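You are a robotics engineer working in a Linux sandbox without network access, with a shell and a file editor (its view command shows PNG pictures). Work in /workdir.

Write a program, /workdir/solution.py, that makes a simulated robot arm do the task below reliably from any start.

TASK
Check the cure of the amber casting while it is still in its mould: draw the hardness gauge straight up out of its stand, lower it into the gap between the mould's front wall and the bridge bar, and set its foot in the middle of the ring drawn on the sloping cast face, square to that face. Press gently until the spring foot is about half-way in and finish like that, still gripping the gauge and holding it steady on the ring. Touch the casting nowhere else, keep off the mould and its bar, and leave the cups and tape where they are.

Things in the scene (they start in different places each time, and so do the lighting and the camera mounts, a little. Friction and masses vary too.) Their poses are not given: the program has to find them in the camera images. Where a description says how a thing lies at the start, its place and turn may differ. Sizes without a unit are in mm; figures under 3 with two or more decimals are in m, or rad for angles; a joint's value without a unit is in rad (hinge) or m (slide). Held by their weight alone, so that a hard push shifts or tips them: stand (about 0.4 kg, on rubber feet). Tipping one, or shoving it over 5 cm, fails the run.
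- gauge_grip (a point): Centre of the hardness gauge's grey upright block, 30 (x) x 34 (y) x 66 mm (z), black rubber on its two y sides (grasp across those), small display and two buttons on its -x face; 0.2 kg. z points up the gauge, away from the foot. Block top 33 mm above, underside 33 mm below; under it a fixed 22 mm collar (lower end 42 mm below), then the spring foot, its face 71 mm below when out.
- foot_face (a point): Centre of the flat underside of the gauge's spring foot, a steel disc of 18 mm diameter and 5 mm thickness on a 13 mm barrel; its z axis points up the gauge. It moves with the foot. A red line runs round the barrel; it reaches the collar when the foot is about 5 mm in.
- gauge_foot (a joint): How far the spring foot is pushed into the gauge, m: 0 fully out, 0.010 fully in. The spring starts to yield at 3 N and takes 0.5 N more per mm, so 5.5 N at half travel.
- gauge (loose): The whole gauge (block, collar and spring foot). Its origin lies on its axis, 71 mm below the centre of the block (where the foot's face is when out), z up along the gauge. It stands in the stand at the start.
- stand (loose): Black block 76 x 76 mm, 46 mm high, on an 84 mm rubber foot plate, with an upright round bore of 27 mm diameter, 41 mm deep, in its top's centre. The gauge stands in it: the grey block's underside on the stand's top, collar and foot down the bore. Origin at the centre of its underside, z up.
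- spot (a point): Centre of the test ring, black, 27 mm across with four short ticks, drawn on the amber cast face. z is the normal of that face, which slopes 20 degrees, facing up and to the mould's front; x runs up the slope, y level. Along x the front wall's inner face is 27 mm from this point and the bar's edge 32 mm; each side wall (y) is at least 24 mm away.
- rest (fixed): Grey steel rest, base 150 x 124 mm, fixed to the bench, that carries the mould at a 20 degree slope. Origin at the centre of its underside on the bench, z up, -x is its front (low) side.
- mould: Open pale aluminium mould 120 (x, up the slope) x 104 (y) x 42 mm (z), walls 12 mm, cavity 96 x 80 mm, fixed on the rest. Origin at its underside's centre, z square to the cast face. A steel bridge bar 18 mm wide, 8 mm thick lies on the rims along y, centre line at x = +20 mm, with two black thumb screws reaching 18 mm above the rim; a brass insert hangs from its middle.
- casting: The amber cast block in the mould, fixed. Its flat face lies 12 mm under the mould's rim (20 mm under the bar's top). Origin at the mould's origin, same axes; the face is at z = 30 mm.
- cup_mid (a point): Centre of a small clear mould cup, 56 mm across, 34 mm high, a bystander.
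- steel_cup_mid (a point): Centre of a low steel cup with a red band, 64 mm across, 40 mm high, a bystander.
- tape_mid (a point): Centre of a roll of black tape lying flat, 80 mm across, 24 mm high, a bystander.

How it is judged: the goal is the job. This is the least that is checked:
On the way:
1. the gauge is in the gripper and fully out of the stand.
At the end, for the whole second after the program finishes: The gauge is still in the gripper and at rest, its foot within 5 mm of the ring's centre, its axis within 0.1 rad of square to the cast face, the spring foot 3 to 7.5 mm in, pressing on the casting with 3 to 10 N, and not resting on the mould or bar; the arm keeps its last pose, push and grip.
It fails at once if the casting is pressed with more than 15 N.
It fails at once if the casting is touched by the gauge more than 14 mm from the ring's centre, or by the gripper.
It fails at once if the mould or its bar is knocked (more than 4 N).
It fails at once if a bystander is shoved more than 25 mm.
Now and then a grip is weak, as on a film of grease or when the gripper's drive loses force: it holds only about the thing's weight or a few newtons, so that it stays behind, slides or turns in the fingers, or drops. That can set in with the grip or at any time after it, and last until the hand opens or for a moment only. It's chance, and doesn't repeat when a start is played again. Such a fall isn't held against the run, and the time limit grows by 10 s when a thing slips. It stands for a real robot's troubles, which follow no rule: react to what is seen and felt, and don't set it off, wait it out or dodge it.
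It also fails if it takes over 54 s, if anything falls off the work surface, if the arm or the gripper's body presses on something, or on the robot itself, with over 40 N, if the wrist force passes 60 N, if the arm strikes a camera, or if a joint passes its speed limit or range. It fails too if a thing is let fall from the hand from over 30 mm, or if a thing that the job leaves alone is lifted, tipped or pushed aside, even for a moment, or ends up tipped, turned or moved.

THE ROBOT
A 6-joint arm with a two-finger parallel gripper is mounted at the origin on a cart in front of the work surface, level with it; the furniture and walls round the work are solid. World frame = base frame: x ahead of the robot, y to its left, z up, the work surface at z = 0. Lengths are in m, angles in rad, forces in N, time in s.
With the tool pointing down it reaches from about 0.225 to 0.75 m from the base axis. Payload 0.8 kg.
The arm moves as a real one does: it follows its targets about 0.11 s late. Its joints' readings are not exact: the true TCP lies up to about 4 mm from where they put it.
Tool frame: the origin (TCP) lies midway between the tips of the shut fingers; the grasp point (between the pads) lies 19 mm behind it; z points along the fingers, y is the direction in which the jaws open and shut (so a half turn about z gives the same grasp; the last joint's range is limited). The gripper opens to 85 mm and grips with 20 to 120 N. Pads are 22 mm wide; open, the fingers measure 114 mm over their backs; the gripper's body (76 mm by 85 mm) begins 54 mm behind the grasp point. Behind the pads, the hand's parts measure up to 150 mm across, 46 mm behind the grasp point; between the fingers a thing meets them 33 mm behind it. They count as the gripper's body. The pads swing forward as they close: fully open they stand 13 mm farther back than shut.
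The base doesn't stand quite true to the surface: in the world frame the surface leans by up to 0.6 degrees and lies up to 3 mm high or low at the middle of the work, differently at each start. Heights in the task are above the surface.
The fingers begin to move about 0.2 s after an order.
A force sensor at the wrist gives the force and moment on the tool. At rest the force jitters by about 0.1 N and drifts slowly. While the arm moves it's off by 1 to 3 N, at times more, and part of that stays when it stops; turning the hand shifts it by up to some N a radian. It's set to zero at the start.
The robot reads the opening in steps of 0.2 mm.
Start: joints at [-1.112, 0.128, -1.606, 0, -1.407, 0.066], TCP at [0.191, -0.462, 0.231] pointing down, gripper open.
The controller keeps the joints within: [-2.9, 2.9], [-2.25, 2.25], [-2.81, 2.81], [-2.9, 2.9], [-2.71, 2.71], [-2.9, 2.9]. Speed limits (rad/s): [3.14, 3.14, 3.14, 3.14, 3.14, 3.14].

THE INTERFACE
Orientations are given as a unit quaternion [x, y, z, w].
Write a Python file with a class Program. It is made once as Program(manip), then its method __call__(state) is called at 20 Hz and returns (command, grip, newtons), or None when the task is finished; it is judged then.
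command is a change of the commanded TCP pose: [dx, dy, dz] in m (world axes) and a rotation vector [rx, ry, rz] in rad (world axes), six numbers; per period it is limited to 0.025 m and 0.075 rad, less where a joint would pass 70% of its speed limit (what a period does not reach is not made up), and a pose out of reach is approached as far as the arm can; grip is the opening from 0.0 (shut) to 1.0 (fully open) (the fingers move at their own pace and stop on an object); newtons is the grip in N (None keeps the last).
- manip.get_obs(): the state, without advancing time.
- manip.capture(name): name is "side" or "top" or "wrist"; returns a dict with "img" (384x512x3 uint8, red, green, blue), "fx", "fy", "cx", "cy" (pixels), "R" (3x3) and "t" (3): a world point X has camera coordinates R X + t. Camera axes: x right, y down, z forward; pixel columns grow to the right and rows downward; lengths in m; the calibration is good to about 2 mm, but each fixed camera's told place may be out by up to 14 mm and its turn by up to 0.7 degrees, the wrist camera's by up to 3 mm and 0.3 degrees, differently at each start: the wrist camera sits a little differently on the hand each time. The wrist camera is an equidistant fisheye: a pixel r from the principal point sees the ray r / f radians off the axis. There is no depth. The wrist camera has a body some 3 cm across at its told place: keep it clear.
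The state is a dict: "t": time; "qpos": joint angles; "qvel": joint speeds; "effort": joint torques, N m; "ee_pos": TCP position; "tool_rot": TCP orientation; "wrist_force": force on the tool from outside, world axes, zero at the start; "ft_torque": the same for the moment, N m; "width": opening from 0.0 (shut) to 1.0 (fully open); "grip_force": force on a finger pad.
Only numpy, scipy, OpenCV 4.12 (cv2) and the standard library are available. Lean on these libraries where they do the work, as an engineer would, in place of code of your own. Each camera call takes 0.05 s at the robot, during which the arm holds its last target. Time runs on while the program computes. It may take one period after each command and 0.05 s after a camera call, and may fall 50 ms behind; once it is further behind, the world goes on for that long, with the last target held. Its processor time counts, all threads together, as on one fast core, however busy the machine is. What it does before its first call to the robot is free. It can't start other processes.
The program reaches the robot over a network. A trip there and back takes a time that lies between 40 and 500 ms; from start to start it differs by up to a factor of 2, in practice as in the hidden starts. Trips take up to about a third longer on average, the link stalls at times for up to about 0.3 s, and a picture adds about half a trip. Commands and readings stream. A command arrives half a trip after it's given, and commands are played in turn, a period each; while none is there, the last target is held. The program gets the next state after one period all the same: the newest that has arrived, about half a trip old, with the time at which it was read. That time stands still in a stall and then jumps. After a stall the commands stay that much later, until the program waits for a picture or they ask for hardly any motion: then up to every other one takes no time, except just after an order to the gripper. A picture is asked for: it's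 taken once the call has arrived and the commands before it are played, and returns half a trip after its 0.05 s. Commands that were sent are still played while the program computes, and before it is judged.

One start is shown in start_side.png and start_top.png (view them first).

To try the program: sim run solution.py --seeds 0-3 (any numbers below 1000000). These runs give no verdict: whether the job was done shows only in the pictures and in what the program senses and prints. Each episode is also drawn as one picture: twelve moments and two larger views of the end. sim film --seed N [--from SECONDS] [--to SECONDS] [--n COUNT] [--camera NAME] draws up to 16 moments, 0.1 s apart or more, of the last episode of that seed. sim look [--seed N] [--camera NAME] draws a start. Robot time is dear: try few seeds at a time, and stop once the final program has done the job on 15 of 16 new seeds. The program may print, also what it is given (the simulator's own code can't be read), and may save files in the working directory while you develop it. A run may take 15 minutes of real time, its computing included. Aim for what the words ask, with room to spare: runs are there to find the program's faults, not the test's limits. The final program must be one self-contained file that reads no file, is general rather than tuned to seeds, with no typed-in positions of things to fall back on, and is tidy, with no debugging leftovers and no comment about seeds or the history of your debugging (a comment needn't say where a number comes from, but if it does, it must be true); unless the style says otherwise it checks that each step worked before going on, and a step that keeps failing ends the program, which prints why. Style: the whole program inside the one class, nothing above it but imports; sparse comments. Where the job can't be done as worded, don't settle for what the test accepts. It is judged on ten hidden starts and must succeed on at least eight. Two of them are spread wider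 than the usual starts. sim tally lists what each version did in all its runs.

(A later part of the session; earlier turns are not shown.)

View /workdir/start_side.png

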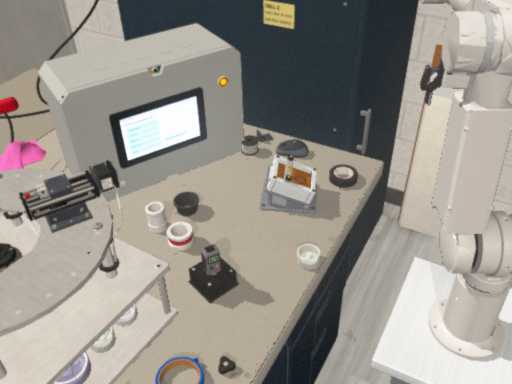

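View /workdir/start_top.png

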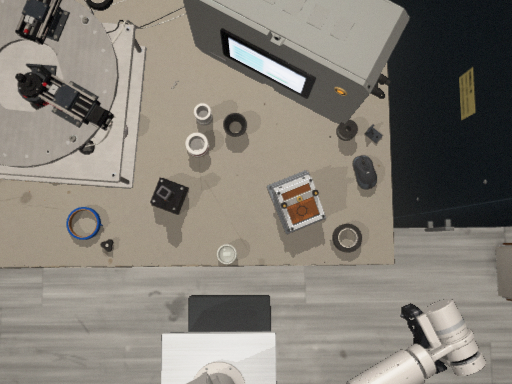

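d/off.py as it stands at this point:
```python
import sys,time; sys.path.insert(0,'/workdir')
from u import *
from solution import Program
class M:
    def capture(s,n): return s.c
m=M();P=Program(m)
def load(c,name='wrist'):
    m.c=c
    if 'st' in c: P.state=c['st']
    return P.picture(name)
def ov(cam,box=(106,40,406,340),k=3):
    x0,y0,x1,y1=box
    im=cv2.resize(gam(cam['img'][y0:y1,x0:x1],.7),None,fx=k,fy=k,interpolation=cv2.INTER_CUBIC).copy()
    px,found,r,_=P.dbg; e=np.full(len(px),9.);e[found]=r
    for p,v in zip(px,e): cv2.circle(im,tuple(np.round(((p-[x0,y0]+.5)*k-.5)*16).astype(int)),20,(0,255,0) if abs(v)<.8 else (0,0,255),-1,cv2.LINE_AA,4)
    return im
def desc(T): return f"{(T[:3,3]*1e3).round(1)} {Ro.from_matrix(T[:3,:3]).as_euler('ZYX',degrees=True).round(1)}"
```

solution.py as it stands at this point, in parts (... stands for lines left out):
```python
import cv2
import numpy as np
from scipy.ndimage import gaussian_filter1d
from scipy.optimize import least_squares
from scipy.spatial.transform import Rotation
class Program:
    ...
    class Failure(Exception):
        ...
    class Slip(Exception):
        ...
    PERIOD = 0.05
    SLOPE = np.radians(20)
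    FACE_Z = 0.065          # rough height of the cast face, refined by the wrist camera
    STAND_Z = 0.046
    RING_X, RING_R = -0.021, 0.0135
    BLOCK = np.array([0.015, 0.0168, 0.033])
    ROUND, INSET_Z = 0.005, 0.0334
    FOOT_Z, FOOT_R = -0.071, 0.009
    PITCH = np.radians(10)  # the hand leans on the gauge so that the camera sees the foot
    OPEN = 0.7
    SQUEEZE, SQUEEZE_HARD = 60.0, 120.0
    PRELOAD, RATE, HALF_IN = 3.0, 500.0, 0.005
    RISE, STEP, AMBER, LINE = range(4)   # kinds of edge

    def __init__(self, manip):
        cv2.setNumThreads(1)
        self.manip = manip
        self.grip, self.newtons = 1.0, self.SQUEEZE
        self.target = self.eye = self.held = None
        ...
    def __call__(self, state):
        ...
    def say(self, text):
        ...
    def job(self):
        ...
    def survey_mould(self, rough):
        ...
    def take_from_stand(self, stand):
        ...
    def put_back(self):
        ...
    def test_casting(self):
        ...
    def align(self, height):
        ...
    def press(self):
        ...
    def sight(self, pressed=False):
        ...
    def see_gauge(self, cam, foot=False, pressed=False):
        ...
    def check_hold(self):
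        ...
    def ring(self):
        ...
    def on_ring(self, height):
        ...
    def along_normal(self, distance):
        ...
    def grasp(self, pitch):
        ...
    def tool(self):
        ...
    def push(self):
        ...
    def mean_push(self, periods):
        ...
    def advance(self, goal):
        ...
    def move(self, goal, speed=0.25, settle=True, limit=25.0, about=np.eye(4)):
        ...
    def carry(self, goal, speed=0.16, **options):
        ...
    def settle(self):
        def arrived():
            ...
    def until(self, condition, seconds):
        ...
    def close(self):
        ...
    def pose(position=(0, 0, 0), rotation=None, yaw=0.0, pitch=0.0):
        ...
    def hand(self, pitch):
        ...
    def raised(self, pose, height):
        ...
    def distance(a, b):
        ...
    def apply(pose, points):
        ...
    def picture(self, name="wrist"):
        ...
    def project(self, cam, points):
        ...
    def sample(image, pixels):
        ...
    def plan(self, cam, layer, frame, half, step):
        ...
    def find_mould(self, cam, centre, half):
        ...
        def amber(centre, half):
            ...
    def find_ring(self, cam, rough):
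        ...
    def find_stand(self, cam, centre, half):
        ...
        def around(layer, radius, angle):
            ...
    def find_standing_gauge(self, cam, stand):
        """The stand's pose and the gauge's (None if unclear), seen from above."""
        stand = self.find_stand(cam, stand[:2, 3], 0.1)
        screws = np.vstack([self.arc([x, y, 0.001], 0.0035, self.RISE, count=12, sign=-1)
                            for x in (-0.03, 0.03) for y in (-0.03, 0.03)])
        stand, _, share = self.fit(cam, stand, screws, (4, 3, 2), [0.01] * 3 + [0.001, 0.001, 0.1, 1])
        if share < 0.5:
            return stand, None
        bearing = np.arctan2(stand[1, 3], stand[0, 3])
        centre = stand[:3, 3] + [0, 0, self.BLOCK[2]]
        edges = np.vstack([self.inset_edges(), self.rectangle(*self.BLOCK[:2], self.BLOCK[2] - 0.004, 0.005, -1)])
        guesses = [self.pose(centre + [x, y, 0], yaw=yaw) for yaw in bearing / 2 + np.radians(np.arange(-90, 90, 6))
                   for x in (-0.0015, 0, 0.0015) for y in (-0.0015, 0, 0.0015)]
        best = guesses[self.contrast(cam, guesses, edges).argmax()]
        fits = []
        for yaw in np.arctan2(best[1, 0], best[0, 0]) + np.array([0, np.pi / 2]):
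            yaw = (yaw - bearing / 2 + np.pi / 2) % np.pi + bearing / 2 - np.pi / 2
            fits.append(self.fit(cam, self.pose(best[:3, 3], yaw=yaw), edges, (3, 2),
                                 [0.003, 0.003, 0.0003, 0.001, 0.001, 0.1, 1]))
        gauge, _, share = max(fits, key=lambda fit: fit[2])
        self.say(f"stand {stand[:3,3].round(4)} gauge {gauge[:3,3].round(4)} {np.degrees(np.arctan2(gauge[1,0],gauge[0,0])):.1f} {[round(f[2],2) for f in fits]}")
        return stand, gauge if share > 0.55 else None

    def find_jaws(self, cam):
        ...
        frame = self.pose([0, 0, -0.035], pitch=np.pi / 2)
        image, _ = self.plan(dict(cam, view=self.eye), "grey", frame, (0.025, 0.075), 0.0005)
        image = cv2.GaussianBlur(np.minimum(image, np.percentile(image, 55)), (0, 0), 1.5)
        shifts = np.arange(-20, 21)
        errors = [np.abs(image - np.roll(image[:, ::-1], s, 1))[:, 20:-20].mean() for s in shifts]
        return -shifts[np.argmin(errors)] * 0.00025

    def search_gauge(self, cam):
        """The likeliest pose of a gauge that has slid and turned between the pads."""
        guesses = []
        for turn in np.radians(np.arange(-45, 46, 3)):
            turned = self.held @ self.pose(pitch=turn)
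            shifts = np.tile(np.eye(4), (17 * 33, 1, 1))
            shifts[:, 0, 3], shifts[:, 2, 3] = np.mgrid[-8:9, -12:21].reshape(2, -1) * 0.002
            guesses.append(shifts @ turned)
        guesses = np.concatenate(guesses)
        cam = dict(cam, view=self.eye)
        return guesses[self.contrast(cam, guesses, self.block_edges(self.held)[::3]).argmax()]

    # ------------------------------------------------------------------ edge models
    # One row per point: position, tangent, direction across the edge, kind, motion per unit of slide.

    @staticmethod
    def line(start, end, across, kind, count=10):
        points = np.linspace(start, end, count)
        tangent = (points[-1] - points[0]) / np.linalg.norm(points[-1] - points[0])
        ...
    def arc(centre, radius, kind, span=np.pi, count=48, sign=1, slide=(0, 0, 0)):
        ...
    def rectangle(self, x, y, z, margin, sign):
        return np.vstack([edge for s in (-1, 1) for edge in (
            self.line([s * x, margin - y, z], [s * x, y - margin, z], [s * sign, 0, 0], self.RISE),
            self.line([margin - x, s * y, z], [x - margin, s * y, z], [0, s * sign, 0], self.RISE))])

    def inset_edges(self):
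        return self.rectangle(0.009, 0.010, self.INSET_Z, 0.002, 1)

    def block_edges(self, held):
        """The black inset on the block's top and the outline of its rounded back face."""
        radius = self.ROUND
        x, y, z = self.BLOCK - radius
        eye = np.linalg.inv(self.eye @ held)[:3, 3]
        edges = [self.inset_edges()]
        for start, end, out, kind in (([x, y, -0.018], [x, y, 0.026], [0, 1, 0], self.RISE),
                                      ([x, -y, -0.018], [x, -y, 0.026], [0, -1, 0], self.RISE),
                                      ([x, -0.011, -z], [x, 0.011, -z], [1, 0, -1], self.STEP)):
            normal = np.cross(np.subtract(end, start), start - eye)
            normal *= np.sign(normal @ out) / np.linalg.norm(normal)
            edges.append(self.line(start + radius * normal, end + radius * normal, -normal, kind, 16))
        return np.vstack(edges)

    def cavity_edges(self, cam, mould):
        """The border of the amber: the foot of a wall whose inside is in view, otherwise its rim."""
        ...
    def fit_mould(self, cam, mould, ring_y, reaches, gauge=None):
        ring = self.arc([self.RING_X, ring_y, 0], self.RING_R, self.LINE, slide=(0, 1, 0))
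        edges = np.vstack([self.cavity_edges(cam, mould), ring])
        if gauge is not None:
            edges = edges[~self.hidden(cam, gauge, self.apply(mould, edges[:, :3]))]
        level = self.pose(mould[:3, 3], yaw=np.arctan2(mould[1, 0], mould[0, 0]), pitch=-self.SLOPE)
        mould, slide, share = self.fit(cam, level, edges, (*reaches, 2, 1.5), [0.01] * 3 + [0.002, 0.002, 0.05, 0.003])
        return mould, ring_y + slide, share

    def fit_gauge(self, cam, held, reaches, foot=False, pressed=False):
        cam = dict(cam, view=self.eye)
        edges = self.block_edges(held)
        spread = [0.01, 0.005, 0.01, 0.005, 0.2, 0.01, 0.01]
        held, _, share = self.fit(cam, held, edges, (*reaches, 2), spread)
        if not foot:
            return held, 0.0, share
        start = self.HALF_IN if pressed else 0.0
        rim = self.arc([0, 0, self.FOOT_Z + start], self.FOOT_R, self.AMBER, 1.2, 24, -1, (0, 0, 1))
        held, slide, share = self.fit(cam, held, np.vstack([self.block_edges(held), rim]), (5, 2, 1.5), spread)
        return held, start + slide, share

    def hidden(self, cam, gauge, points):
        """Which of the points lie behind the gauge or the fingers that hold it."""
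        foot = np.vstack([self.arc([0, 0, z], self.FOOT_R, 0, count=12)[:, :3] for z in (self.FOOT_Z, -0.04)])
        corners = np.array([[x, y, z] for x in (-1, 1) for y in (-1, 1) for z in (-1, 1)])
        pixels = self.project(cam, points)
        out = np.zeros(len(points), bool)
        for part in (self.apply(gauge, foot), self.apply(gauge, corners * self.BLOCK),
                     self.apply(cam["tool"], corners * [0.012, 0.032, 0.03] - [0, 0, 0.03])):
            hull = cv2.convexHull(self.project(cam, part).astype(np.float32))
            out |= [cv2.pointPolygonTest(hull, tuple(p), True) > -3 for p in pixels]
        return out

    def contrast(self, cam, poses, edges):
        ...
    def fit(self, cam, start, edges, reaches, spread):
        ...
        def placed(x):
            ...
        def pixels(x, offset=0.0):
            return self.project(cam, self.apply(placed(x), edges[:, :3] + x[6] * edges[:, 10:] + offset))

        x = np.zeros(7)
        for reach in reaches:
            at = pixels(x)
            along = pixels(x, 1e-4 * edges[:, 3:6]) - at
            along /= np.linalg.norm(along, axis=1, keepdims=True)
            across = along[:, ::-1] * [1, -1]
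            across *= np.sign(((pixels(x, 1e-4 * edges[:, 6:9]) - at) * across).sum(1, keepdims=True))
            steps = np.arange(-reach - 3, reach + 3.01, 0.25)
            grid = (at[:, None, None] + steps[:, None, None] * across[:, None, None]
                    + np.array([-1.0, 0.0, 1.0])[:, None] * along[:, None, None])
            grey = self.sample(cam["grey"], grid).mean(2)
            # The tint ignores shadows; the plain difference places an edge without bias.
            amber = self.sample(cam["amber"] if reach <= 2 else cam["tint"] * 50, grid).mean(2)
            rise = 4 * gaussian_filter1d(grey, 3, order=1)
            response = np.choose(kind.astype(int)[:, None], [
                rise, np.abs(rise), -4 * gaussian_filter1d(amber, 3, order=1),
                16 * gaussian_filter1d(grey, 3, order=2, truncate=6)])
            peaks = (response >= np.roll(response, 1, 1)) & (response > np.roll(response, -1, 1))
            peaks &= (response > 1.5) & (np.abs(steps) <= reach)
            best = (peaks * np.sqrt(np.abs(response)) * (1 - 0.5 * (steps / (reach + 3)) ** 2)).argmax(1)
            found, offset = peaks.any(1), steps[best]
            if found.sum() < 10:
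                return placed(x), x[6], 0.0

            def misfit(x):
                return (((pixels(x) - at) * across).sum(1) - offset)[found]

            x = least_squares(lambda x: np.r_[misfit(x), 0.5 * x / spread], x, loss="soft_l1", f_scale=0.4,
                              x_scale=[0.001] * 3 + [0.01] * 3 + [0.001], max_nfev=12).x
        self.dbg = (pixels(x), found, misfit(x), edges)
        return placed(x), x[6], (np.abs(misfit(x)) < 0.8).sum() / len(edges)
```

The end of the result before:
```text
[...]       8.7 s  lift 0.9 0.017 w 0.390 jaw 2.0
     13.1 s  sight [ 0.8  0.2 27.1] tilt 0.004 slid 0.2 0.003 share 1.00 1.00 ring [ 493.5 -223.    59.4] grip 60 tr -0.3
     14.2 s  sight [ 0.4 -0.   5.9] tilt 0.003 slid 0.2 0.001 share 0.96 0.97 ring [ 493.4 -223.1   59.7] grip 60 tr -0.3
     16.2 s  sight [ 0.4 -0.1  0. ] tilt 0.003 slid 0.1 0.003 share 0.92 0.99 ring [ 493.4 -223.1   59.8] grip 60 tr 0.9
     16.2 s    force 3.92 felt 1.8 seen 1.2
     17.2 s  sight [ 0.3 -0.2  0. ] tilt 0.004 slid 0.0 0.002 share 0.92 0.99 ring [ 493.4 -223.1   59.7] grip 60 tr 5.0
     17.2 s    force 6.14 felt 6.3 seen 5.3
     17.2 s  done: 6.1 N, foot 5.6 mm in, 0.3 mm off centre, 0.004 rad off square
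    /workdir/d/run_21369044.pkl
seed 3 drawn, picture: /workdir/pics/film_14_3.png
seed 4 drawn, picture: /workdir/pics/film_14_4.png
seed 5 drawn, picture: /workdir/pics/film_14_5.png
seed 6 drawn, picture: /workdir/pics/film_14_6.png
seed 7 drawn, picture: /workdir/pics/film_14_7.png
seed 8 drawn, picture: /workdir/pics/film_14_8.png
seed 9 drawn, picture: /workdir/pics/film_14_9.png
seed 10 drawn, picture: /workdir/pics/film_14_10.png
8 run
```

```bash
cd /workdir; cat > d/t4.py <<'E'
from off import *
ims=[]
for f,ks in (('21365585',(2,3,4,5,6,7)),('21363895',(2,3)),('21368509',(4,5))):
    r=pickle.load(open(f'd/run_{f}.pkl','rb'))
    for k in ks: ims.append(cv2.resize(gam(r['shots'][k]['img'][120:345,190:325],.6),None,fx=3,fy=3,interpolation=cv2.INTER_CUBIC))
cv2.imwrite('d/a.png',np.vstack([np.hstack(ims[:5]),np.hstack(ims[5:])]))
for s in r['log']:
    if 6.5<s['t']<10.4: print(round(s['t'],2),s['ee_pos'][2].round(4),s['wrist_force'].round(2),round(s['width'],3),round(s['grip_force'],1))
E
python3 d/t4.py
```

View /workdir/d/a.png

```text
6.52 0.0721 [-0.68  0.04  0.24] 0.701 0.0
6.58 0.0721 [-0.96  0.36  0.26] 0.701 0.0
6.62 0.0721 [-0.73  0.01 -0.06] 0.701 0.0
6.67 0.0728 [-0.93  0.1  -0.04] 0.701 0.0
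6.72 0.0739 [-0.56  0.35  0.05] 0.701 0.0
6.77 0.0746 [-0.88  0.2  -0.15] 0.701 0.0
6.82 0.0752 [-0.79  0.11  0.25] 0.701 0.0
6.88 0.0753 [-0.69  0.11  0.07] 0.701 0.0
6.92 0.0754 [-0.94  0.22  0.34] 0.701 0.0
6.96 0.0754 [-0.81  0.23  0.16] 0.701 0.0
7.03 0.0754 [-1.11  0.01 -0.03] 0.701 0.0
7.07 0.0754 [-1.03  0.18  0.3 ] 0.701 0.0
7.12 0.0755 [-0.97 -0.03  0.22] 0.701 0.0
7.17 0.0756 [-1.16 -0.29  0.36] 0.672 0.0
7.22 0.0756 [-1.12  0.05  0.12] 0.603 0.0
7.28 0.0756 [-0.83 -0.1   0.1 ] 0.501 0.0
7.33 0.0756 [-1.23  0.16  0.12] 0.414 0.0
7.37 0.0758 [-1.44  0.48 -0.29] 0.39 60.2
7.42 0.0758 [-0.84  0.28 -1.2 ] 0.39 60.1
7.47 0.0758 [-0.88  0.03 -1.72] 0.39 60.1
7.53 0.0758 [-0.63  0.08 -1.39] 0.39 60.1
7.58 0.0758 [-1.02  0.05 -0.99] 0.39 59.9
7.62 0.0758 [-1.04 -0.37 -1.49] 0.396 20.5
7.67 0.0759 [-1.    0.04 -0.9 ] 0.396 13.5
7.73 0.0759 [-0.62  0.44 -0.65] 0.397 12.6
7.78 0.0763 [-0.39  0.29 -1.03] 0.397 12.5
7.83 0.0778 [-0.67  0.89 -1.32] 0.397 12.1
7.88 0.0795 [-1.05  0.93 -0.6 ] 0.397 11.4
7.92 0.0822 [-0.42  0.24 -0.9 ] 0.397 10.3
7.97 0.0856 [-1.25  0.17 -0.82] 0.396 9.2
8.03 0.09 [-1.17 -0.11 -1.25] 0.396 7.8
8.07 0.0935 [-1.07 -0.49 -0.89] 0.396 10.4
8.12 0.0977 [-1.39 -0.3  -0.83] 0.396 12.1
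8.18 0.102 [-0.51 -0.2  -0.6 ] 0.394 12.4
8.22 0.1063 [ 0.27  0.36 -2.82] 0.379 44.0
8.26 0.109 [-0.18  0.2  -2.95] 0.374 64.0
8.32 0.114 [-1.25 -0.2  -1.53] 0.374 64.0
8.38 0.1174 [-1.43 -0.23 -1.89] 0.374 64.0
8.43 0.1204 [-1.04  0.83 -1.76] 0.374 64.0
8.47 0.1227 [-1.1   0.39 -1.78] 0.374 64.0
8.52 0.1241 [-1.    0.29 -1.61] 0.374 64.0
8.57 0.1253 [-1.07  0.26 -1.8 ] 0.374 64.0
8.62 0.1256 [-1.01 -0.04 -1.84] 0.374 64.0
8.68 0.1256 [-0.9   0.15 -2.3 ] 0.374 64.0
9.0 0.1256 [-1.    0.39 -2.21] 0.374 64.0
9.04 0.1256 [-0.73  0.17 -2.18] 0.374 64.0
9.1 0.1256 [-0.94  0.11 -2.01] 0.374 64.0
9.15 0.1256 [-1.33  0.25 -2.06] 0.374 64.0
9.2 0.1254 [-1.14 -0.22 -1.73] 0.374 64.0
9.25 0.1244 [-0.85 -0.46 -1.8 ] 0.374 64.0
9.3 0.1227 [-0.39 -0.39 -1.73] 0.374 64.0
9.35 0.1204 [-0.39 -0.02 -2.48] 0.374 64.0
9.41 0.1172 [-0.19  0.08 -2.26] 0.374 64.0
9.44 0.1153 [-0.54  0.03 -2.41] 0.374 64.0
9.5 0.1124 [-1.03 -0.43 -2.57] 0.374 64.0
9.55 0.1103 [-1.03  0.28 -2.15] 0.374 64.0
9.6 0.1089 [-0.74 -0.   -2.33] 0.374 64.0
9.65 0.108 [-0.82  0.19 -2.5 ] 0.374 64.0
9.71 0.1077 [-1.22  0.25 -2.34] 0.374 64.0
9.74 0.1077 [-0.93 -0.01 -1.96] 0.374 64.0
9.8 0.1077 [-0.73 -0.21 -2.02] 0.374 64.0
9.81 0.1077 [-0.86  0.06 -1.95] 0.374 64.0
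9.9 0.1077 [-1.11  0.18 -2.11] 0.374 64.0
9.94 0.1077 [-0.96  0.04 -2.3 ] 0.374 64.0
10.0 0.1077 [-1.02  0.03 -2.3 ] 0.374 64.0
10.05 0.1077 [-0.77 -0.06 -2.15] 0.374 64.0
10.1 0.1077 [-1.04  0.13 -2.14] 0.374 64.0
10.15 0.1077 [-0.45  0.21  0.74] 0.443 0.0
10.2 0.1077 [-0.77 -0.04  0.68] 0.528 0.0
10.25 0.1077 [-0.96 -0.01  0.39] 0.615 0.0
10.3 0.1077 [-0.75 -0.14  0.46] 0.692 0.0
10.35 0.1077 [-1.15  0.1   0.11] 0.701 0.0
```

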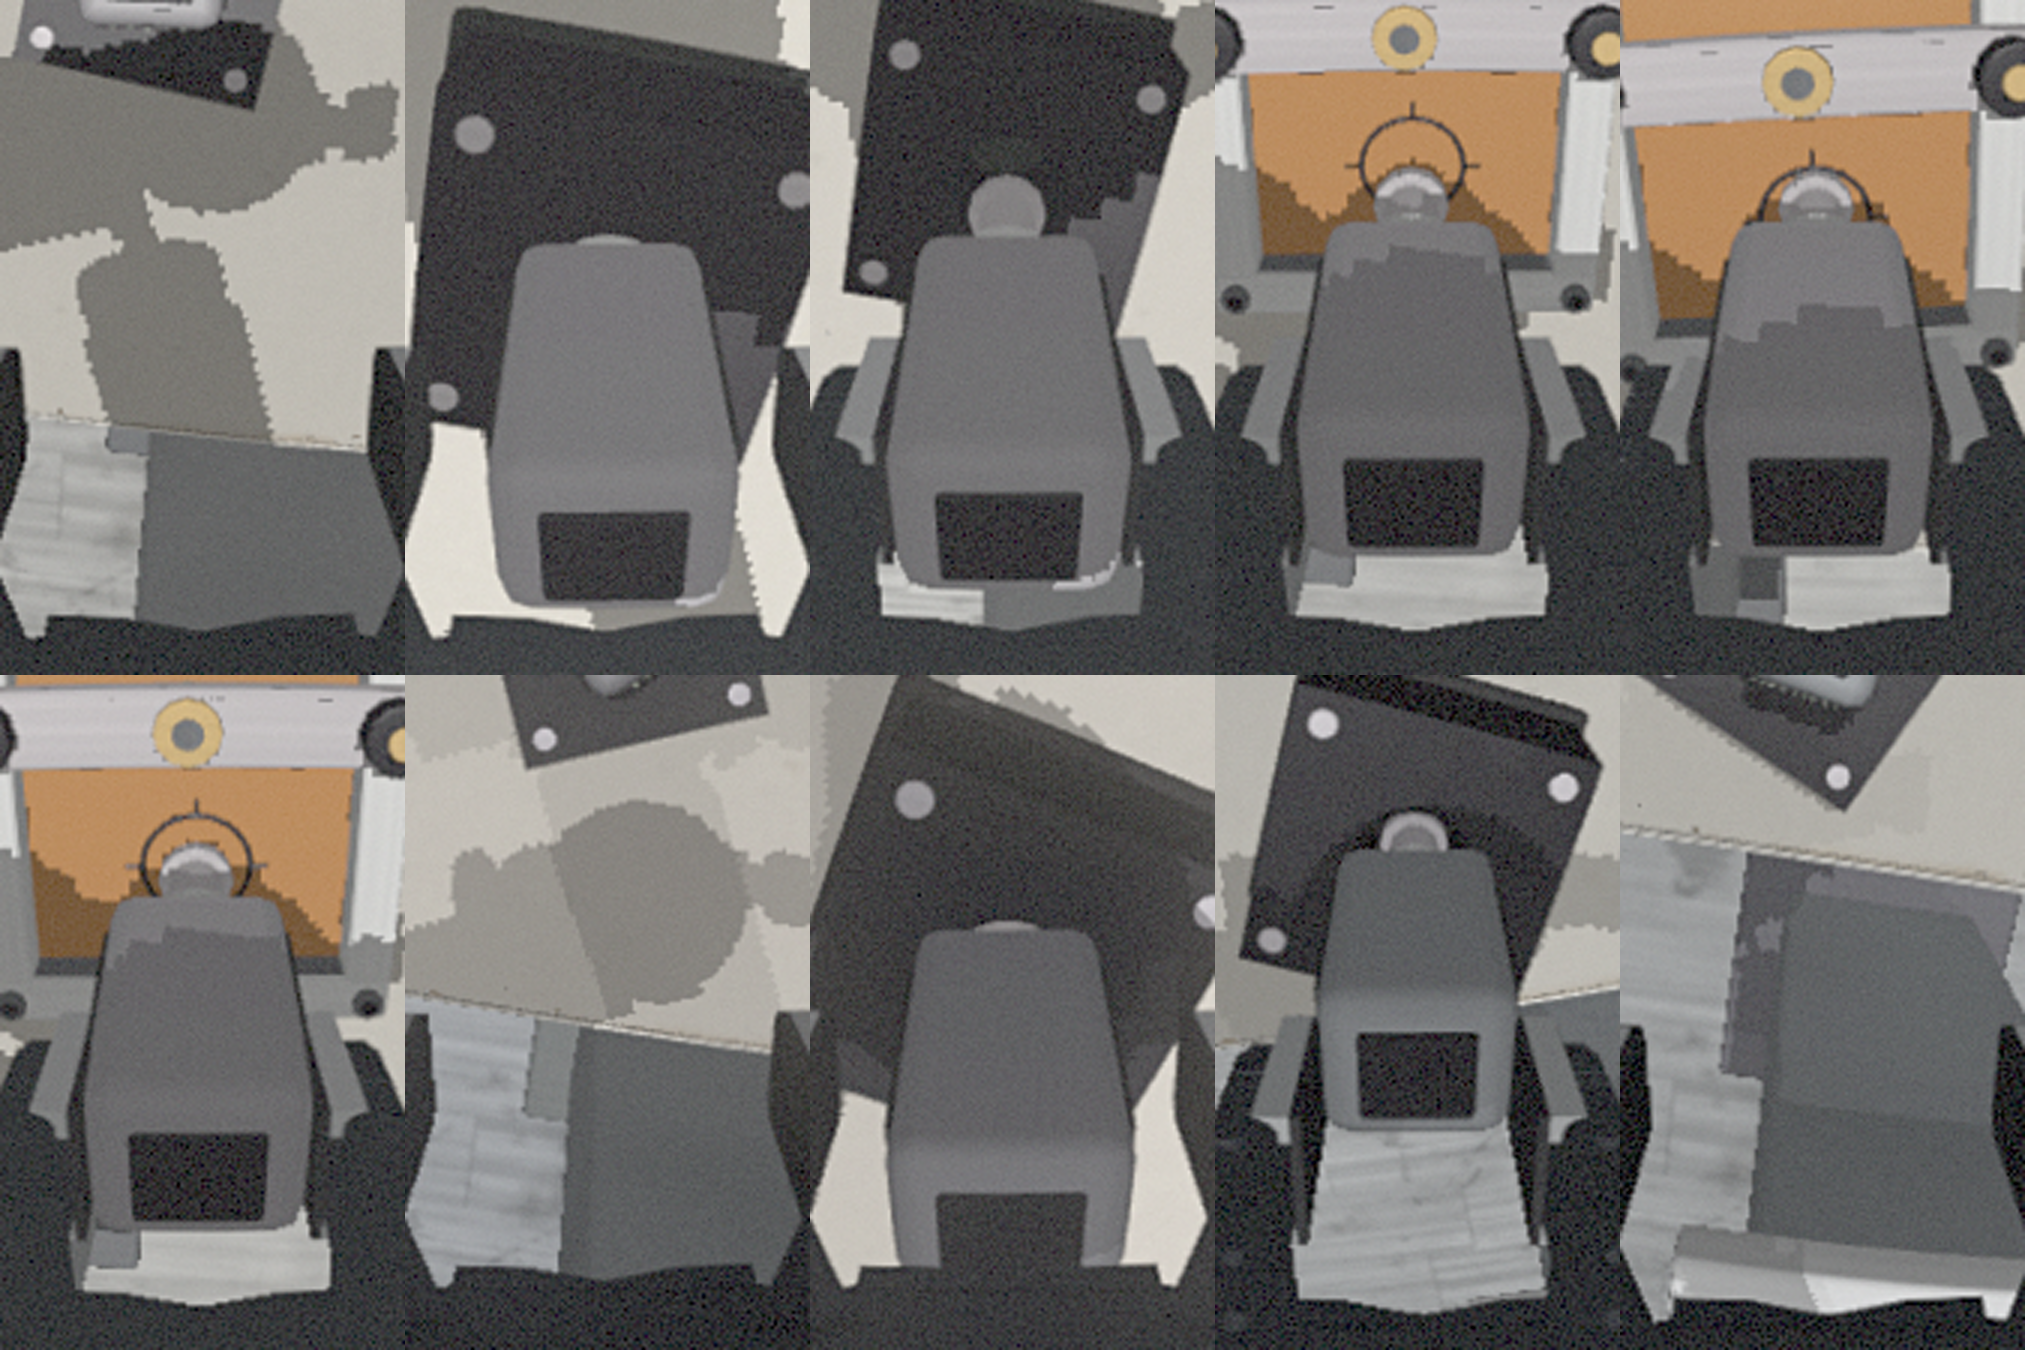

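```bash
cd /workdir; cat > d/t5.py <<'E'
from off import *
r=pickle.load(open(f'd/run_{sys.argv[1]}.pkl','rb'))
for s in r['log']:
    if float(sys.argv[2])<s['t']<float(sys.argv[3]): print(round(s['t'],2),s['ee_pos'].round(4),s['wrist_force'].round(2),round(s['width'],3),round(s['grip_force'],1))
E
python3 d/t5.py 21365585 8.4 14.7
```

```text
8.55 [0.5159 0.1456 0.1183] [-0.34 -0.5  -3.01] 0.39 60.0
8.6 [0.5159 0.1456 0.1183] [-0.27 -0.18 -2.85] 0.39 60.0
8.65 [0.5158 0.1456 0.1185] [-0.02 -0.05 -3.07] 0.39 60.0
8.71 [0.5153 0.1454 0.12  ] [ 0.34  0.2  -3.58] 0.39 60.0
8.75 [0.5141 0.145  0.1222] [-0.08  0.25 -3.5 ] 0.39 60.0
8.8 [0.5119 0.1443 0.1259] [-0.31  0.15 -3.23] 0.39 60.0
8.85 [0.5089 0.1434 0.1308] [-0.25  0.03 -3.5 ] 0.39 60.0
8.91 [0.5047 0.1421 0.1382] [-0.14 -0.61 -3.44] 0.39 60.0
8.94 [0.5021 0.1413 0.1428] [ 0.5  -0.38 -2.97] 0.39 60.0
9.0 [0.4976 0.1401 0.1512] [ 0.47 -0.75 -2.77] 0.39 60.0
9.06 [0.4935 0.1389 0.1591] [-0.17  0.68 -2.34] 0.39 60.0
9.1 [0.4908 0.1382 0.1639] [ 0.38 -0.01 -2.15] 0.39 60.0
9.15 [0.4883 0.1376 0.1685] [-0.42 -0.58 -2.05] 0.39 60.0
9.19 [0.4868 0.1372 0.1712] [-0.76 -0.35 -1.66] 0.39 60.0
9.26 [0.4856 0.1369 0.1729] [-0.69 -0.19 -1.87] 0.39 60.0
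9.3 [0.4851 0.1367 0.1729] [-0.47  0.15 -2.  ] 0.39 60.0
9.35 [0.4842 0.1358 0.1725] [-0.85  0.38 -2.68] 0.39 60.0
9.4 [0.4835 0.1342 0.172 ] [-0.44  0.09 -2.64] 0.39 60.0
9.46 [0.4829 0.1311 0.1717] [-0.44  0.11 -2.62] 0.39 60.0
9.5 [0.4823 0.1282 0.1716] [ 0.39 -0.5  -1.79] 0.39 60.0
9.56 [0.4812 0.1231 0.1718] [-0.03 -0.69 -1.9 ] 0.39 60.0
9.61 [0.4802 0.118  0.1719] [-0.43 -0.12 -2.36] 0.39 60.0
9.66 [0.4789 0.1122 0.172 ] [-0.43  0.26 -2.26] 0.39 60.0
9.71 [0.4775 0.1057 0.1721] [-0.67 -0.12 -2.44] 0.39 60.0
9.75 [0.4762 0.0998 0.1722] [ 0.51  0.36 -2.19] 0.39 60.0
9.81 [0.4742 0.0909 0.1722] [-0.17  0.36 -2.71] 0.39 60.0
9.86 [0.4723 0.0826 0.1722] [-0.38 -0.05 -2.5 ] 0.39 60.1
9.91 [0.4703 0.0738 0.1722] [ 0.07  0.07 -1.65] 0.394 32.8
9.95 [0.4685 0.0661 0.1723] [ 0.07 -0.1  -1.46] 0.396 16.9
10.0 [0.4663 0.0564 0.1722] [-1.4  -0.29 -4.4 ] 0.388 65.6
10.05 [0.464  0.0463 0.1722] [ 0.02  0.72 -3.36] 0.388 65.7
10.1 [0.4616 0.0358 0.1722] [ 0.31  0.66 -2.65] 0.388 65.7
10.15 [0.4591 0.025  0.1722] [-0.45  0.07 -3.05] 0.388 65.8
10.21 [0.4561 0.012  0.1722] [-0.14  0.09 -2.6 ] 0.388 65.8
10.25 [0.4539 0.0026 0.1722] [-0.02 -0.65 -2.86] 0.388 65.8
10.31 [ 0.4508 -0.0109  0.1721] [-1.5  -0.86 -2.44] 0.388 65.8
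10.35 [ 0.4486 -0.0206  0.1721] [-0.7   0.02 -3.19] 0.388 65.8
10.41 [ 0.4455 -0.0345  0.1721] [-0.75 -0.17 -3.56] 0.388 65.8
10.46 [ 0.4428 -0.0464  0.1722] [-1.88 -0.82 -2.8 ] 0.388 65.8
10.51 [ 0.4401 -0.0581  0.1721] [-1.19  0.55 -2.21] 0.388 65.8
10.56 [ 0.4374 -0.0696  0.1721] [-0.52  0.72 -2.39] 0.388 65.8
10.6 [ 0.4352 -0.0791  0.1721] [-0.47 -0.72 -2.79] 0.388 65.8
10.65 [ 0.4326 -0.0903  0.1721] [-1.68 -0.17 -4.28] 0.388 65.8
10.71 [ 0.4296 -0.1031  0.172 ] [ 0.55 -0.04 -3.07] 0.388 65.8
10.74 [ 0.428  -0.1102  0.172 ] [-0.02  0.49 -3.65] 0.388 65.8
10.79 [ 0.4255 -0.1206  0.172 ] [-1.17  0.4  -3.19] 0.388 65.8
10.84 [ 0.4232 -0.1306  0.172 ] [-0.29  0.29 -3.53] 0.388 65.8
10.91 [ 0.4203 -0.1432  0.172 ] [-0.6  -0.59 -2.44] 0.388 65.8
10.95 [ 0.4186 -0.1507  0.1719] [-0.27  0.01 -3.25] 0.388 65.8
11.01 [ 0.4163 -0.1605  0.1719] [ 0.41 -0.02 -3.06] 0.388 65.8
11.06 [ 0.4145 -0.1682  0.1719] [-0.92  0.32 -1.82] 0.388 65.8
11.08 [ 0.4136 -0.1719  0.1719] [-0.28  0.4  -3.59] 0.388 65.8
11.08 [ 0.4136 -0.1719  0.1719] [-0.28  0.4  -3.59] 0.388 65.8
11.2 [ 0.4101 -0.1868  0.1719] [-0.13  0.06 -2.56] 0.388 65.8
11.25 [ 0.409  -0.1913  0.1719] [-0.99 -0.11 -2.86] 0.388 65.8
11.31 [ 0.4082 -0.1947  0.1719] [-0.12  0.16 -3.12] 0.388 65.9
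11.35 [ 0.4076 -0.1971  0.1718] [-0.51  0.42 -2.54] 0.388 65.9
11.41 [ 0.4069 -0.2006  0.1717] [-0.36  0.12 -2.93] 0.388 65.9
11.46 [ 0.4064 -0.2033  0.1716] [-0.91 -0.58 -2.97] 0.388 65.9
11.51 [ 0.4062 -0.2052  0.1716] [-0.44 -0.24 -2.88] 0.388 65.9
11.55 [ 0.4061 -0.2063  0.1717] [-0.49 -0.56 -2.57] 0.388 65.9
11.61 [ 0.4062 -0.2069  0.1716] [-0.48 -0.05 -2.43] 0.388 65.9
11.65 [ 0.4066 -0.2071  0.1711] [-0.35  0.09 -2.54] 0.388 65.9
11.7 [ 0.4074 -0.2074  0.1701] [-0.85 -0.27 -2.38] 0.388 65.9
11.76 [ 0.4089 -0.2078  0.168 ] [-0.27 -0.36 -2.34] 0.388 65.9
11.8 [ 0.4099 -0.2078  0.1655] [-0.78  0.01 -2.71] 0.388 65.9
11.86 [ 0.4112 -0.2075  0.161 ] [-0.1   0.09 -3.26] 0.388 65.9
11.91 [ 0.4123 -0.2071  0.1568] [ 0.36 -0.26 -2.79] 0.388 65.9
11.95 [ 0.4133 -0.2069  0.1534] [ 0.5   0.35 -3.21] 0.388 65.9
12.01 [ 0.4146 -0.2066  0.149 ] [-0.17 -0.09 -3.48] 0.388 65.9
12.06 [ 0.4156 -0.2064  0.1459] [-0.33 -0.31 -3.07] 0.388 65.9
12.1 [ 0.4163 -0.2062  0.1439] [-0.4  -0.32 -2.78] 0.388 65.9
12.14 [ 0.4167 -0.2061  0.1425] [ 0.02  0.08 -3.  ] 0.388 65.9
12.21 [ 0.4171 -0.2061  0.1416] [-0.55  0.15 -2.64] 0.388 65.9
12.26 [ 0.4173 -0.2061  0.1416] [ 0.03 -0.13 -2.24] 0.388 65.9
12.31 [ 0.4173 -0.2062  0.1417] [-0.09 -0.19 -2.52] 0.388 65.9
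12.64 [ 0.4174 -0.2062  0.1417] [-0.14 -0.33 -2.71] 0.388 65.9
12.7 [ 0.4174 -0.2062  0.1417] [-0.65 -0.28 -2.52] 0.381 119.8
12.73 [ 0.4174 -0.2062  0.1417] [-0.59 -0.25 -2.58] 0.381 119.8
12.8 [ 0.4178 -0.2062  0.1415] [-0.59 -0.17 -2.32] 0.381 119.8
12.85 [ 0.4183 -0.2061  0.141 ] [-0.54 -0.29 -2.65] 0.381 119.9
12.89 [ 0.4189 -0.206   0.1403] [-0.16 -0.22 -2.92] 0.381 119.9
12.95 [ 0.4198 -0.2057  0.1385] [ 0.43  0.12 -2.69] 0.381 120.0
12.99 [ 0.4205 -0.2055  0.1369] [-0.31  0.25 -2.64] 0.381 120.1
13.05 [ 0.4213 -0.2054  0.1345] [-0.27 -0.01 -2.64] 0.381 120.1
13.09 [ 0.4219 -0.2053  0.1327] [-0.47  0.13 -2.59] 0.381 120.2
13.15 [ 0.4228 -0.2053  0.1304] [ 0.07 -0.24 -3.01] 0.381 120.2
13.2 [ 0.4235 -0.2053  0.1285] [-0.5   0.02 -2.57] 0.381 120.3
13.24 [ 0.4242 -0.2053  0.127 ] [-0.81 -0.43 -2.83] 0.381 120.3
13.3 [ 0.4251 -0.2052  0.1251] [-0.76 -0.33 -2.86] 0.381 120.3
13.35 [ 0.4256 -0.2052  0.1238] [-1.88 -0.1   0.44] 0.381 120.5
13.39 [ 0.4258 -0.2053  0.1232] [-1.89  0.07  0.09] 0.381 120.5
13.44 [ 0.426  -0.2053  0.1228] [-2.    0.13  0.67] 0.381 120.6
13.5 [ 0.4263 -0.2055  0.1228] [-2.07  0.16  0.71] 0.381 120.6
13.54 [ 0.4264 -0.2055  0.1228] [-2.39  0.13  0.62] 0.381 120.6
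13.6 [ 0.4264 -0.2055  0.1228] [-2.23  0.09  0.57] 0.381 120.6
13.92 [ 0.4265 -0.2055  0.1225] [-2.03 -0.21  1.1 ] 0.381 120.6
13.97 [ 0.4265 -0.2055  0.1225] [-2.16 -0.19  0.9 ] 0.381 120.6
14.03 [ 0.4265 -0.2055  0.1225] [-2.05 -0.51  1.37] 0.381 120.6
14.07 [ 0.4264 -0.2055  0.1224] [-1.48  0.07  1.36] 0.381 120.6
14.12 [ 0.4256 -0.2055  0.1228] [-1.71  0.15  0.84] 0.381 120.6
14.18 [ 0.4248 -0.2056  0.1236] [-0.88 -0.31  0.43] 0.381 120.6
14.22 [ 0.4241 -0.2056  0.1244] [-0.09 -0.62 -2.53] 0.381 120.6
14.28 [ 0.4235 -0.2056  0.1253] [-0.53  0.18 -3.25] 0.381 120.5
14.32 [ 0.4232 -0.2057  0.1262] [-0.33 -0.16 -2.61] 0.381 120.5
14.37 [ 0.423  -0.2058  0.1273] [ 0.01 -0.32 -2.46] 0.381 120.4
14.43 [ 0.423  -0.2059  0.1282] [ 0.11 -0.39 -2.5 ] 0.381 120.4
14.47 [ 0.4231 -0.2059  0.1285] [-0.27 -0.19 -2.56] 0.381 120.4
14.52 [ 0.423  -0.2059  0.1285] [-0.53 -0.18 -2.74] 0.381 120.4
14.57 [ 0.4229 -0.2059  0.1285] [-0.68 -0.02 -2.76] 0.381 120.4
14.62 [ 0.4228 -0.2059  0.1285] [-0.65 -0.13 -2.88] 0.381 120.4
```

```bash
cd /workdir; python3 - <<'E'
s=open('solution.py').read()
s=s.replace('''            x = least_squares(lambda x: np.r_[misfit(x), 0.5 * x / spread], x, loss="soft_l1", f_scale=0.4,
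                              x_scale=[0.001] * 3 + [0.01] * 3 + [0.001], max_nfev=12).x
''','''            def cost(x):
                error = misfit(x)
                return np.r_[error / (1 + (error / 0.4) ** 2) ** 0.25, x / spread]

            x = least_squares(cost, x, x_scale=[0.001] * 3 + [0.01] * 3 + [0.001], max_nfev=10, ftol=1e-3).x
''')
s=s.replace("[0.003, 0.003, 0.0003, 0.001, 0.001, 0.1, 1]","[0.003, 0.003, 1e-5, 1e-4, 1e-4, 0.1, 1]")
s=s.replace("[0.01] * 3 + [0.001, 0.001, 0.1, 1])","[0.02] * 3 + [0.001, 0.001, 0.1, 1])")
s=s.replace("[0.01] * 3 + [0.002, 0.002, 0.05, 0.003]","[0.02] * 3 + [0.003, 0.003, 0.05, 0.005]")
a=s.index('    def search_gauge');b=s.index('    # ------------------------------------------------------------------ edge models')
s=s[:a]+'''    def search_gauge(self, cam):
        """The likeliest poses of a gauge that has slid and turned between the pads, best first."""
        shifts = np.tile(np.eye(4), (15 * 30, 1, 1))
        shifts[:, 0, 3], shifts[:, 2, 3] = np.mgrid[-7:8, -8:22].reshape(2, -1) * 0.002
        best = []
        for pitch in np.radians(np.arange(-30, 56, 4)):
            held = np.linalg.inv(self.grasp(pitch))
            scores = self.contrast(dict(cam, view=self.eye), shifts @ held, self.block_edges(held, False)[::2])
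            best.append((scores.max(), shifts[scores.argmax()] @ held))
        return [held for _, held in sorted(best, key=lambda guess: -guess[0])[:5]]

'''+s[b:]
s=s.replace("def block_edges(self, held):","def block_edges(self, held, in_view=True):")
s=s.replace('''-normal, kind, 16))
        return np.vstack(edges)
''','''-normal, kind, 16))
        edges = np.vstack(edges)
        ray = self.apply(held, edges[:, :3]) - np.linalg.inv(self.eye)[:3, 3]
        return edges[-ray[:, 0] < 0.84 * ray[:, 2]] if in_view else edges    # the hand hides the rest
''')
a=s.index('    def fit_gauge');b=s.index('    def hidden')
s=s[:a]+'''    def fit_block(self, cam, held, reach=4):
        cam = dict(cam, view=self.eye)
        for reaches in ((reach, 3), (2,)):
            held, _, share = self.fit(cam, held, self.block_edges(held), reaches, self.IN_HAND)
        return held, share

    def fit_foot(self, cam, travel):
        """Refines the gauge's pose in the hand on its foot, seen against the amber, and gives the travel."""
        rim = self.arc([0, 0, self.FOOT_Z + travel], self.FOOT_R, self.AMBER, 1.1, 24, -1, (0, 0, 1))
        edges = np.vstack([self.block_edges(self.held), rim])
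        held, slide, _ = self.fit(dict(cam, view=self.eye), self.held, edges, (5, 2, 1.5), self.IN_HAND)
        return held, travel + slide

'''+s[b:]
s=s.replace("    RISE, STEP,","    IN_HAND = [0.02, 0.005, 0.02, 0.005, 0.3, 0.01, 0.01]\n    RISE, STEP,")
open('solution.py','w').write(s)
E
cat > d/t6.py <<'E'
from off import *
import glob
for f in sorted(glob.glob('d/run_*.pkl')):
    r=pickle.load(open(f,'rb'));S=r['shots'];P.eye=None;print(f)
    top=load(S[0],'top');st=P.find_stand(top,np.array([.55,0]),(.25,.45));cam=load(S[1]);P.jaw_offset=P.find_jaws(cam)
    cam=load(S[2]);s,g=P.find_standing_gauge(cam,st)
    cam=load(S[3]);h,sh=P.fit_block(cam,np.linalg.inv(cam['tool'])@g,8);print('  grasp',desc(np.linalg.inv(g)@cam['tool']@h),round(sh,2))
    for c in S[4:7]:
        if c['held'] is None: continue
        cam=load(c);h,sh=P.fit_block(cam,c['held']);t=time.time();F=[P.fit_block(cam,g) for g in P.search_gauge(cam)];b=max(F,key=lambda f:f[1])
        print('  ',desc(h),round(sh,2),'|',desc(b[0]),[round(float(f[1]),2) for f in F],round(time.time()-t,2))
E
python3 d/t6.py
```

```text
d/run_21361372.pkl
  4.1 s  stand [0.4598 0.0563 0.0477] gauge [0.4601 0.0557 0.0807] 29.0 [np.float64(0.96), np.float64(0.28)]
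  grasp [-0.  -1.4  1.3] [0.3 0.4 0.5] 0.93
   [ 1.8  0.8 -7.5] [  -0.2    9.6 -179.8] 0.99 | [ 1.8  0.8 -7.5] [  -0.2    9.6 -179.8] [0.99, 0.9, 0.64, 0.67, 0.72] 0.14
   [ 1.6  0.7 -7.4] [  -0.1    9.4 -179.7] 1.0 | [ 1.6  0.8 -7.4] [  -0.2    9.4 -179.8] [1.0, 0.69, 0.73, 0.8, 0.77] 0.14
   [ 1.7  0.7 -7.4] [  -0.     9.5 -179.6] 0.98 | [ 1.7  0.7 -7.4] [  -0.2    9.6 -179.8] [0.98, 0.85, 0.72, 0.72, 0.72] 0.13
d/run_21361383.pkl
  4.7 s  stand [0.4653 0.0553 0.0447] gauge [0.4662 0.0553 0.0777] 6.2 [np.float64(0.81), np.float64(0.28)]
  grasp [-0.8 -0.8  0. ] [0.1 0.5 0.1] 0.87
   [ 1.4 -2.2 -7.1] [  -0.1    8.9 -179.9] 0.99 | [ 1.4 -2.2 -7.1] [  -0.1    8.9 -179.9] [0.99, 0.99, 0.99, 0.99, 0.62] 0.13
   [ 1.2 -2.2 -6.8] [   0.1    8.9 -179.9] 0.95 | [ 1.2 -2.1 -6.8] [   0.     8.9 -180. ] [0.74, 0.74, 0.95, 0.75, 0.86] 0.13
   [ 1.3 -2.2 -6.9] [   0.1    8.9 -179.8] 0.98 | [ 1.3 -2.1 -6.9] [  -0.1    9.  -179.9] [0.98, 0.72, 0.69, 0.67, 0.88] 0.14
d/run_21361477.pkl
  4.3 s  stand [0.5245 0.1593 0.0446] gauge [0.5245 0.159  0.0776] 0.5 [np.float64(0.86), np.float64(0.31)]
  grasp [-0.6  0.3  0.3] [0.1 0.5 0.2] 0.93
   [ 1.6  0.2 -7.1] [  -0.1    9.6 -180. ] 0.99 | [ 1.6  0.2 -7.1] [  -0.1    9.6 -180. ] [0.99, 0.99, 0.82, 0.99, 0.9] 0.13
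   [ 1.5  0.2 -6.8] [  -0.     9.8 -179.9] 0.98 | [ 1.5  0.2 -6.8] [  -0.     9.8 -179.9] [0.86, 0.98, 0.78, 0.97, 0.84] 0.13
   [ 1.5  0.1 -6.9] [   0.2    9.8 -179.7] 0.92 | [ 1.5  0.2 -6.9] [   0.     9.8 -179.9] [0.84, 0.92, 0.74, 0.75, 0.86] 0.12
d/run_21363895.pkl
  4.2 s  stand [0.4866 0.1721 0.0439] gauge [0.4873 0.1723 0.0769] 46.0 [np.float64(0.69), np.float64(0.44)]
  grasp [-1.8 -0.3 -0.1] [0.2 0.5 0.3] 0.86
d/run_21365360.pkl
  4.2 s  stand [0.4234 0.166  0.0437] gauge [0.4235 0.1654 0.0767] 27.2 [np.float64(0.65), np.float64(0.32)]
  grasp [-0.8  0.4 -0.5] [ 0.3 -0.   0.4] 0.9
   [ 2.   0.5 -8.4] [  -0.2    9.6 -179.8] 0.89 | [ 1.9  0.5 -8.4] [  -0.2    9.6 -179.8] [0.9, 0.92, 0.94, 0.93, 0.93] 0.14
   [ 2.   0.5 -8.2] [  -0.     9.9 -179.8] 1.0 | [ 2.   0.5 -8.3] [   0.     9.9 -179.9] [0.73, 0.99, 0.85, 0.86, 0.58] 0.13
   [ 2.   0.4 -8.2] [   0.3    9.9 -179.6] 0.95 | [ 2.   0.5 -8.2] [  -0.1    9.9 -179.8] [0.95, 0.83, 0.82, 0.8, 0.58] 0.13
d/run_21365585.pkl
  4.5 s  stand [0.5188 0.1466 0.0428] gauge [0.5185 0.1464 0.0758] 5.0 [np.float64(0.59), np.float64(0.3)]
  grasp [ 0.3 -0.8  0.1] [ 0.1 -0.3  0.3] 0.89
   [ 1.5 -0.  -8.1] [  -0.1    9.9 -179.9] 1.0 | [ 1.5 -0.  -8.1] [  -0.1    9.9 -179.9] [1.0, 1.0, 1.0, 0.81, 1.0] 0.12
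   [ 0.3  0.  -6.2] [  -0.5    9.2 -179.7] 0.43 | [ 2.2 -0.1 -0.8] [  -0.1    9.6 -179.9] [0.69, 0.95, 0.75, 0.76, 0.49] 0.13
   [ 0.2  0.4 -8.9] [  -2.9    8.4 -179.8] 0.45 | [ 2.2 -0.1 -0.4] [  -0.1    9.9 -179.9] [0.93, 0.92, 0.81, 0.72, 0.56] 0.12
d/run_21366599.pkl
  4.3 s  stand [0.4342 0.0533 0.0463] gauge [0.4342 0.0528 0.0793] -10.5 [np.float64(0.69), np.float64(0.42)]
  grasp [ 0.2 -0.3  0.3] [0.4 0.2 0.4] 0.88
   [ 1.7 -1.1 -7.5] [  -0.1    9.5 -179.8] 0.91 | [ 1.7 -1.1 -7.5] [  -0.2    9.5 -179.8] [0.91, 0.89, 0.73, 0.82, 0.71] 0.14
   [ 1.6 -1.1 -7.1] [  -0.1    9.9 -179.8] 0.93 | [ 1.6 -1.  -7.1] [  -0.2    9.9 -179.9] [0.92, 0.78, 0.78, 0.83, 0.85] 0.14
   [ 1.7 -1.1 -7.3] [  -0.1    9.7 -179.8] 0.93 | [ 1.7 -1.1 -7.2] [  -0.1    9.8 -179.9] [0.94, 0.85, 0.76, 0.86, 0.8] 0.13
d/run_21368179.pkl
  5.1 s  stand [0.5683 0.1541 0.0432] gauge [0.5688 0.1543 0.0762] -0.1 [np.float64(0.71), np.float64(0.26)]
  grasp [-0.5 -0.1  0. ] [-0.1  0.4 -0.1] 0.91
   [ 1.5 -1.1 -7.6] [  0.1   9.3 179.8] 0.97 | [ 1.5 -1.1 -7.6] [  0.    9.2 179.8] [0.97, 0.85, 0.69, 0.97, 0.97] 0.13
   [ 1.4 -1.1 -7.7] [ -0.1   9.1 179.8] 0.99 | [ 1.4 -1.2 -7.7] [ -0.    9.1 179.9] [0.99, 0.8, 0.75, 0.86, 0.77] 0.13
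   [ 1.5 -1.2 -7.7] [ -0.1   9.2 179.8] 0.98 | [ 1.5 -1.2 -7.7] [ -0.    9.2 179.9] [0.98, 0.7, 0.83, 0.83, 0.63] 0.12
d/run_21368320.pkl
  4.6 s  stand [0.5296 0.0863 0.043 ] gauge [0.53   0.0866 0.076 ] 21.7 [np.float64(0.82), np.float64(0.4)]
  grasp [-0.8 -0.3 -0.4] [-0.   0.3  0. ] 0.88
   [ 1.4  1.1 -7.7] [  0.1   9.3 179.9] 0.99 | [ 1.4  1.1 -7.7] [  0.1   9.4 179.9] [0.99, 0.73, 0.72, 0.86, 0.69] 0.12
   [ 1.2  1.1 -7.4] [  0.1   9.3 179.9] 0.98 | [ 1.2  1.1 -7.4] [  0.1   9.2 179.9] [0.98, 0.83, 0.97, 0.98, 0.83] 0.12
   [ 1.2  1.1 -7.4] [  0.    9.3 179.9] 0.97 | [ 1.2  1.1 -7.5] [  0.1   9.3 179.9] [0.97, 0.97, 0.97, 0.97, 0.83] 0.13
d/run_21368509.pkl
  4.4 s  stand [0.4129 0.1379 0.0498] gauge [0.4138 0.1377 0.0828] -9.7 [np.float64(0.66), np.float64(0.38)]
  grasp [-0.4 -0.8 -0.2] [-0.2  0.7  0. ] 0.88
   [-2.   0.7 -4.3] [ -0.   11.7 180. ] 0.23 | [ 6.5  0.5 22.4] [  -0.1    8.8 -179.9] [0.97, 0.97, 0.67, 0.62, 0.67] 0.11
d/run_21369044.pkl
  4.4 s  stand [0.4353 0.2232 0.0457] gauge [0.4359 0.2229 0.0787] 33.8 [np.float64(0.94), np.float64(0.42)]
  grasp [-2.2 -1.1  0.3] [0.5 0.5 0.6] 0.92
   [ 1.5 -2.1 -7.2] [  -0.4    9.2 -179.8] 0.99 | [ 1.5 -2.  -7.2] [  -0.4    9.2 -179.8] [0.98, 0.98, 0.99, 0.99, 0.98] 0.11
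   [ 1.5 -2.1 -7. ] [  -0.6    9.4 -179.8] 0.99 | [ 1.5 -2.  -7. ] [  -0.4    9.4 -179.8] [0.83, 0.66, 0.97, 0.66, 0.65] 0.11
   [ 1.6 -2.1 -7.2] [  -0.5    9.4 -179.7] 0.97 | [ 1.5 -2.1 -7.2] [  -0.5    9.3 -179.8] [0.97, 0.66, 0.66, 0.85, 0.67] 0.12
```

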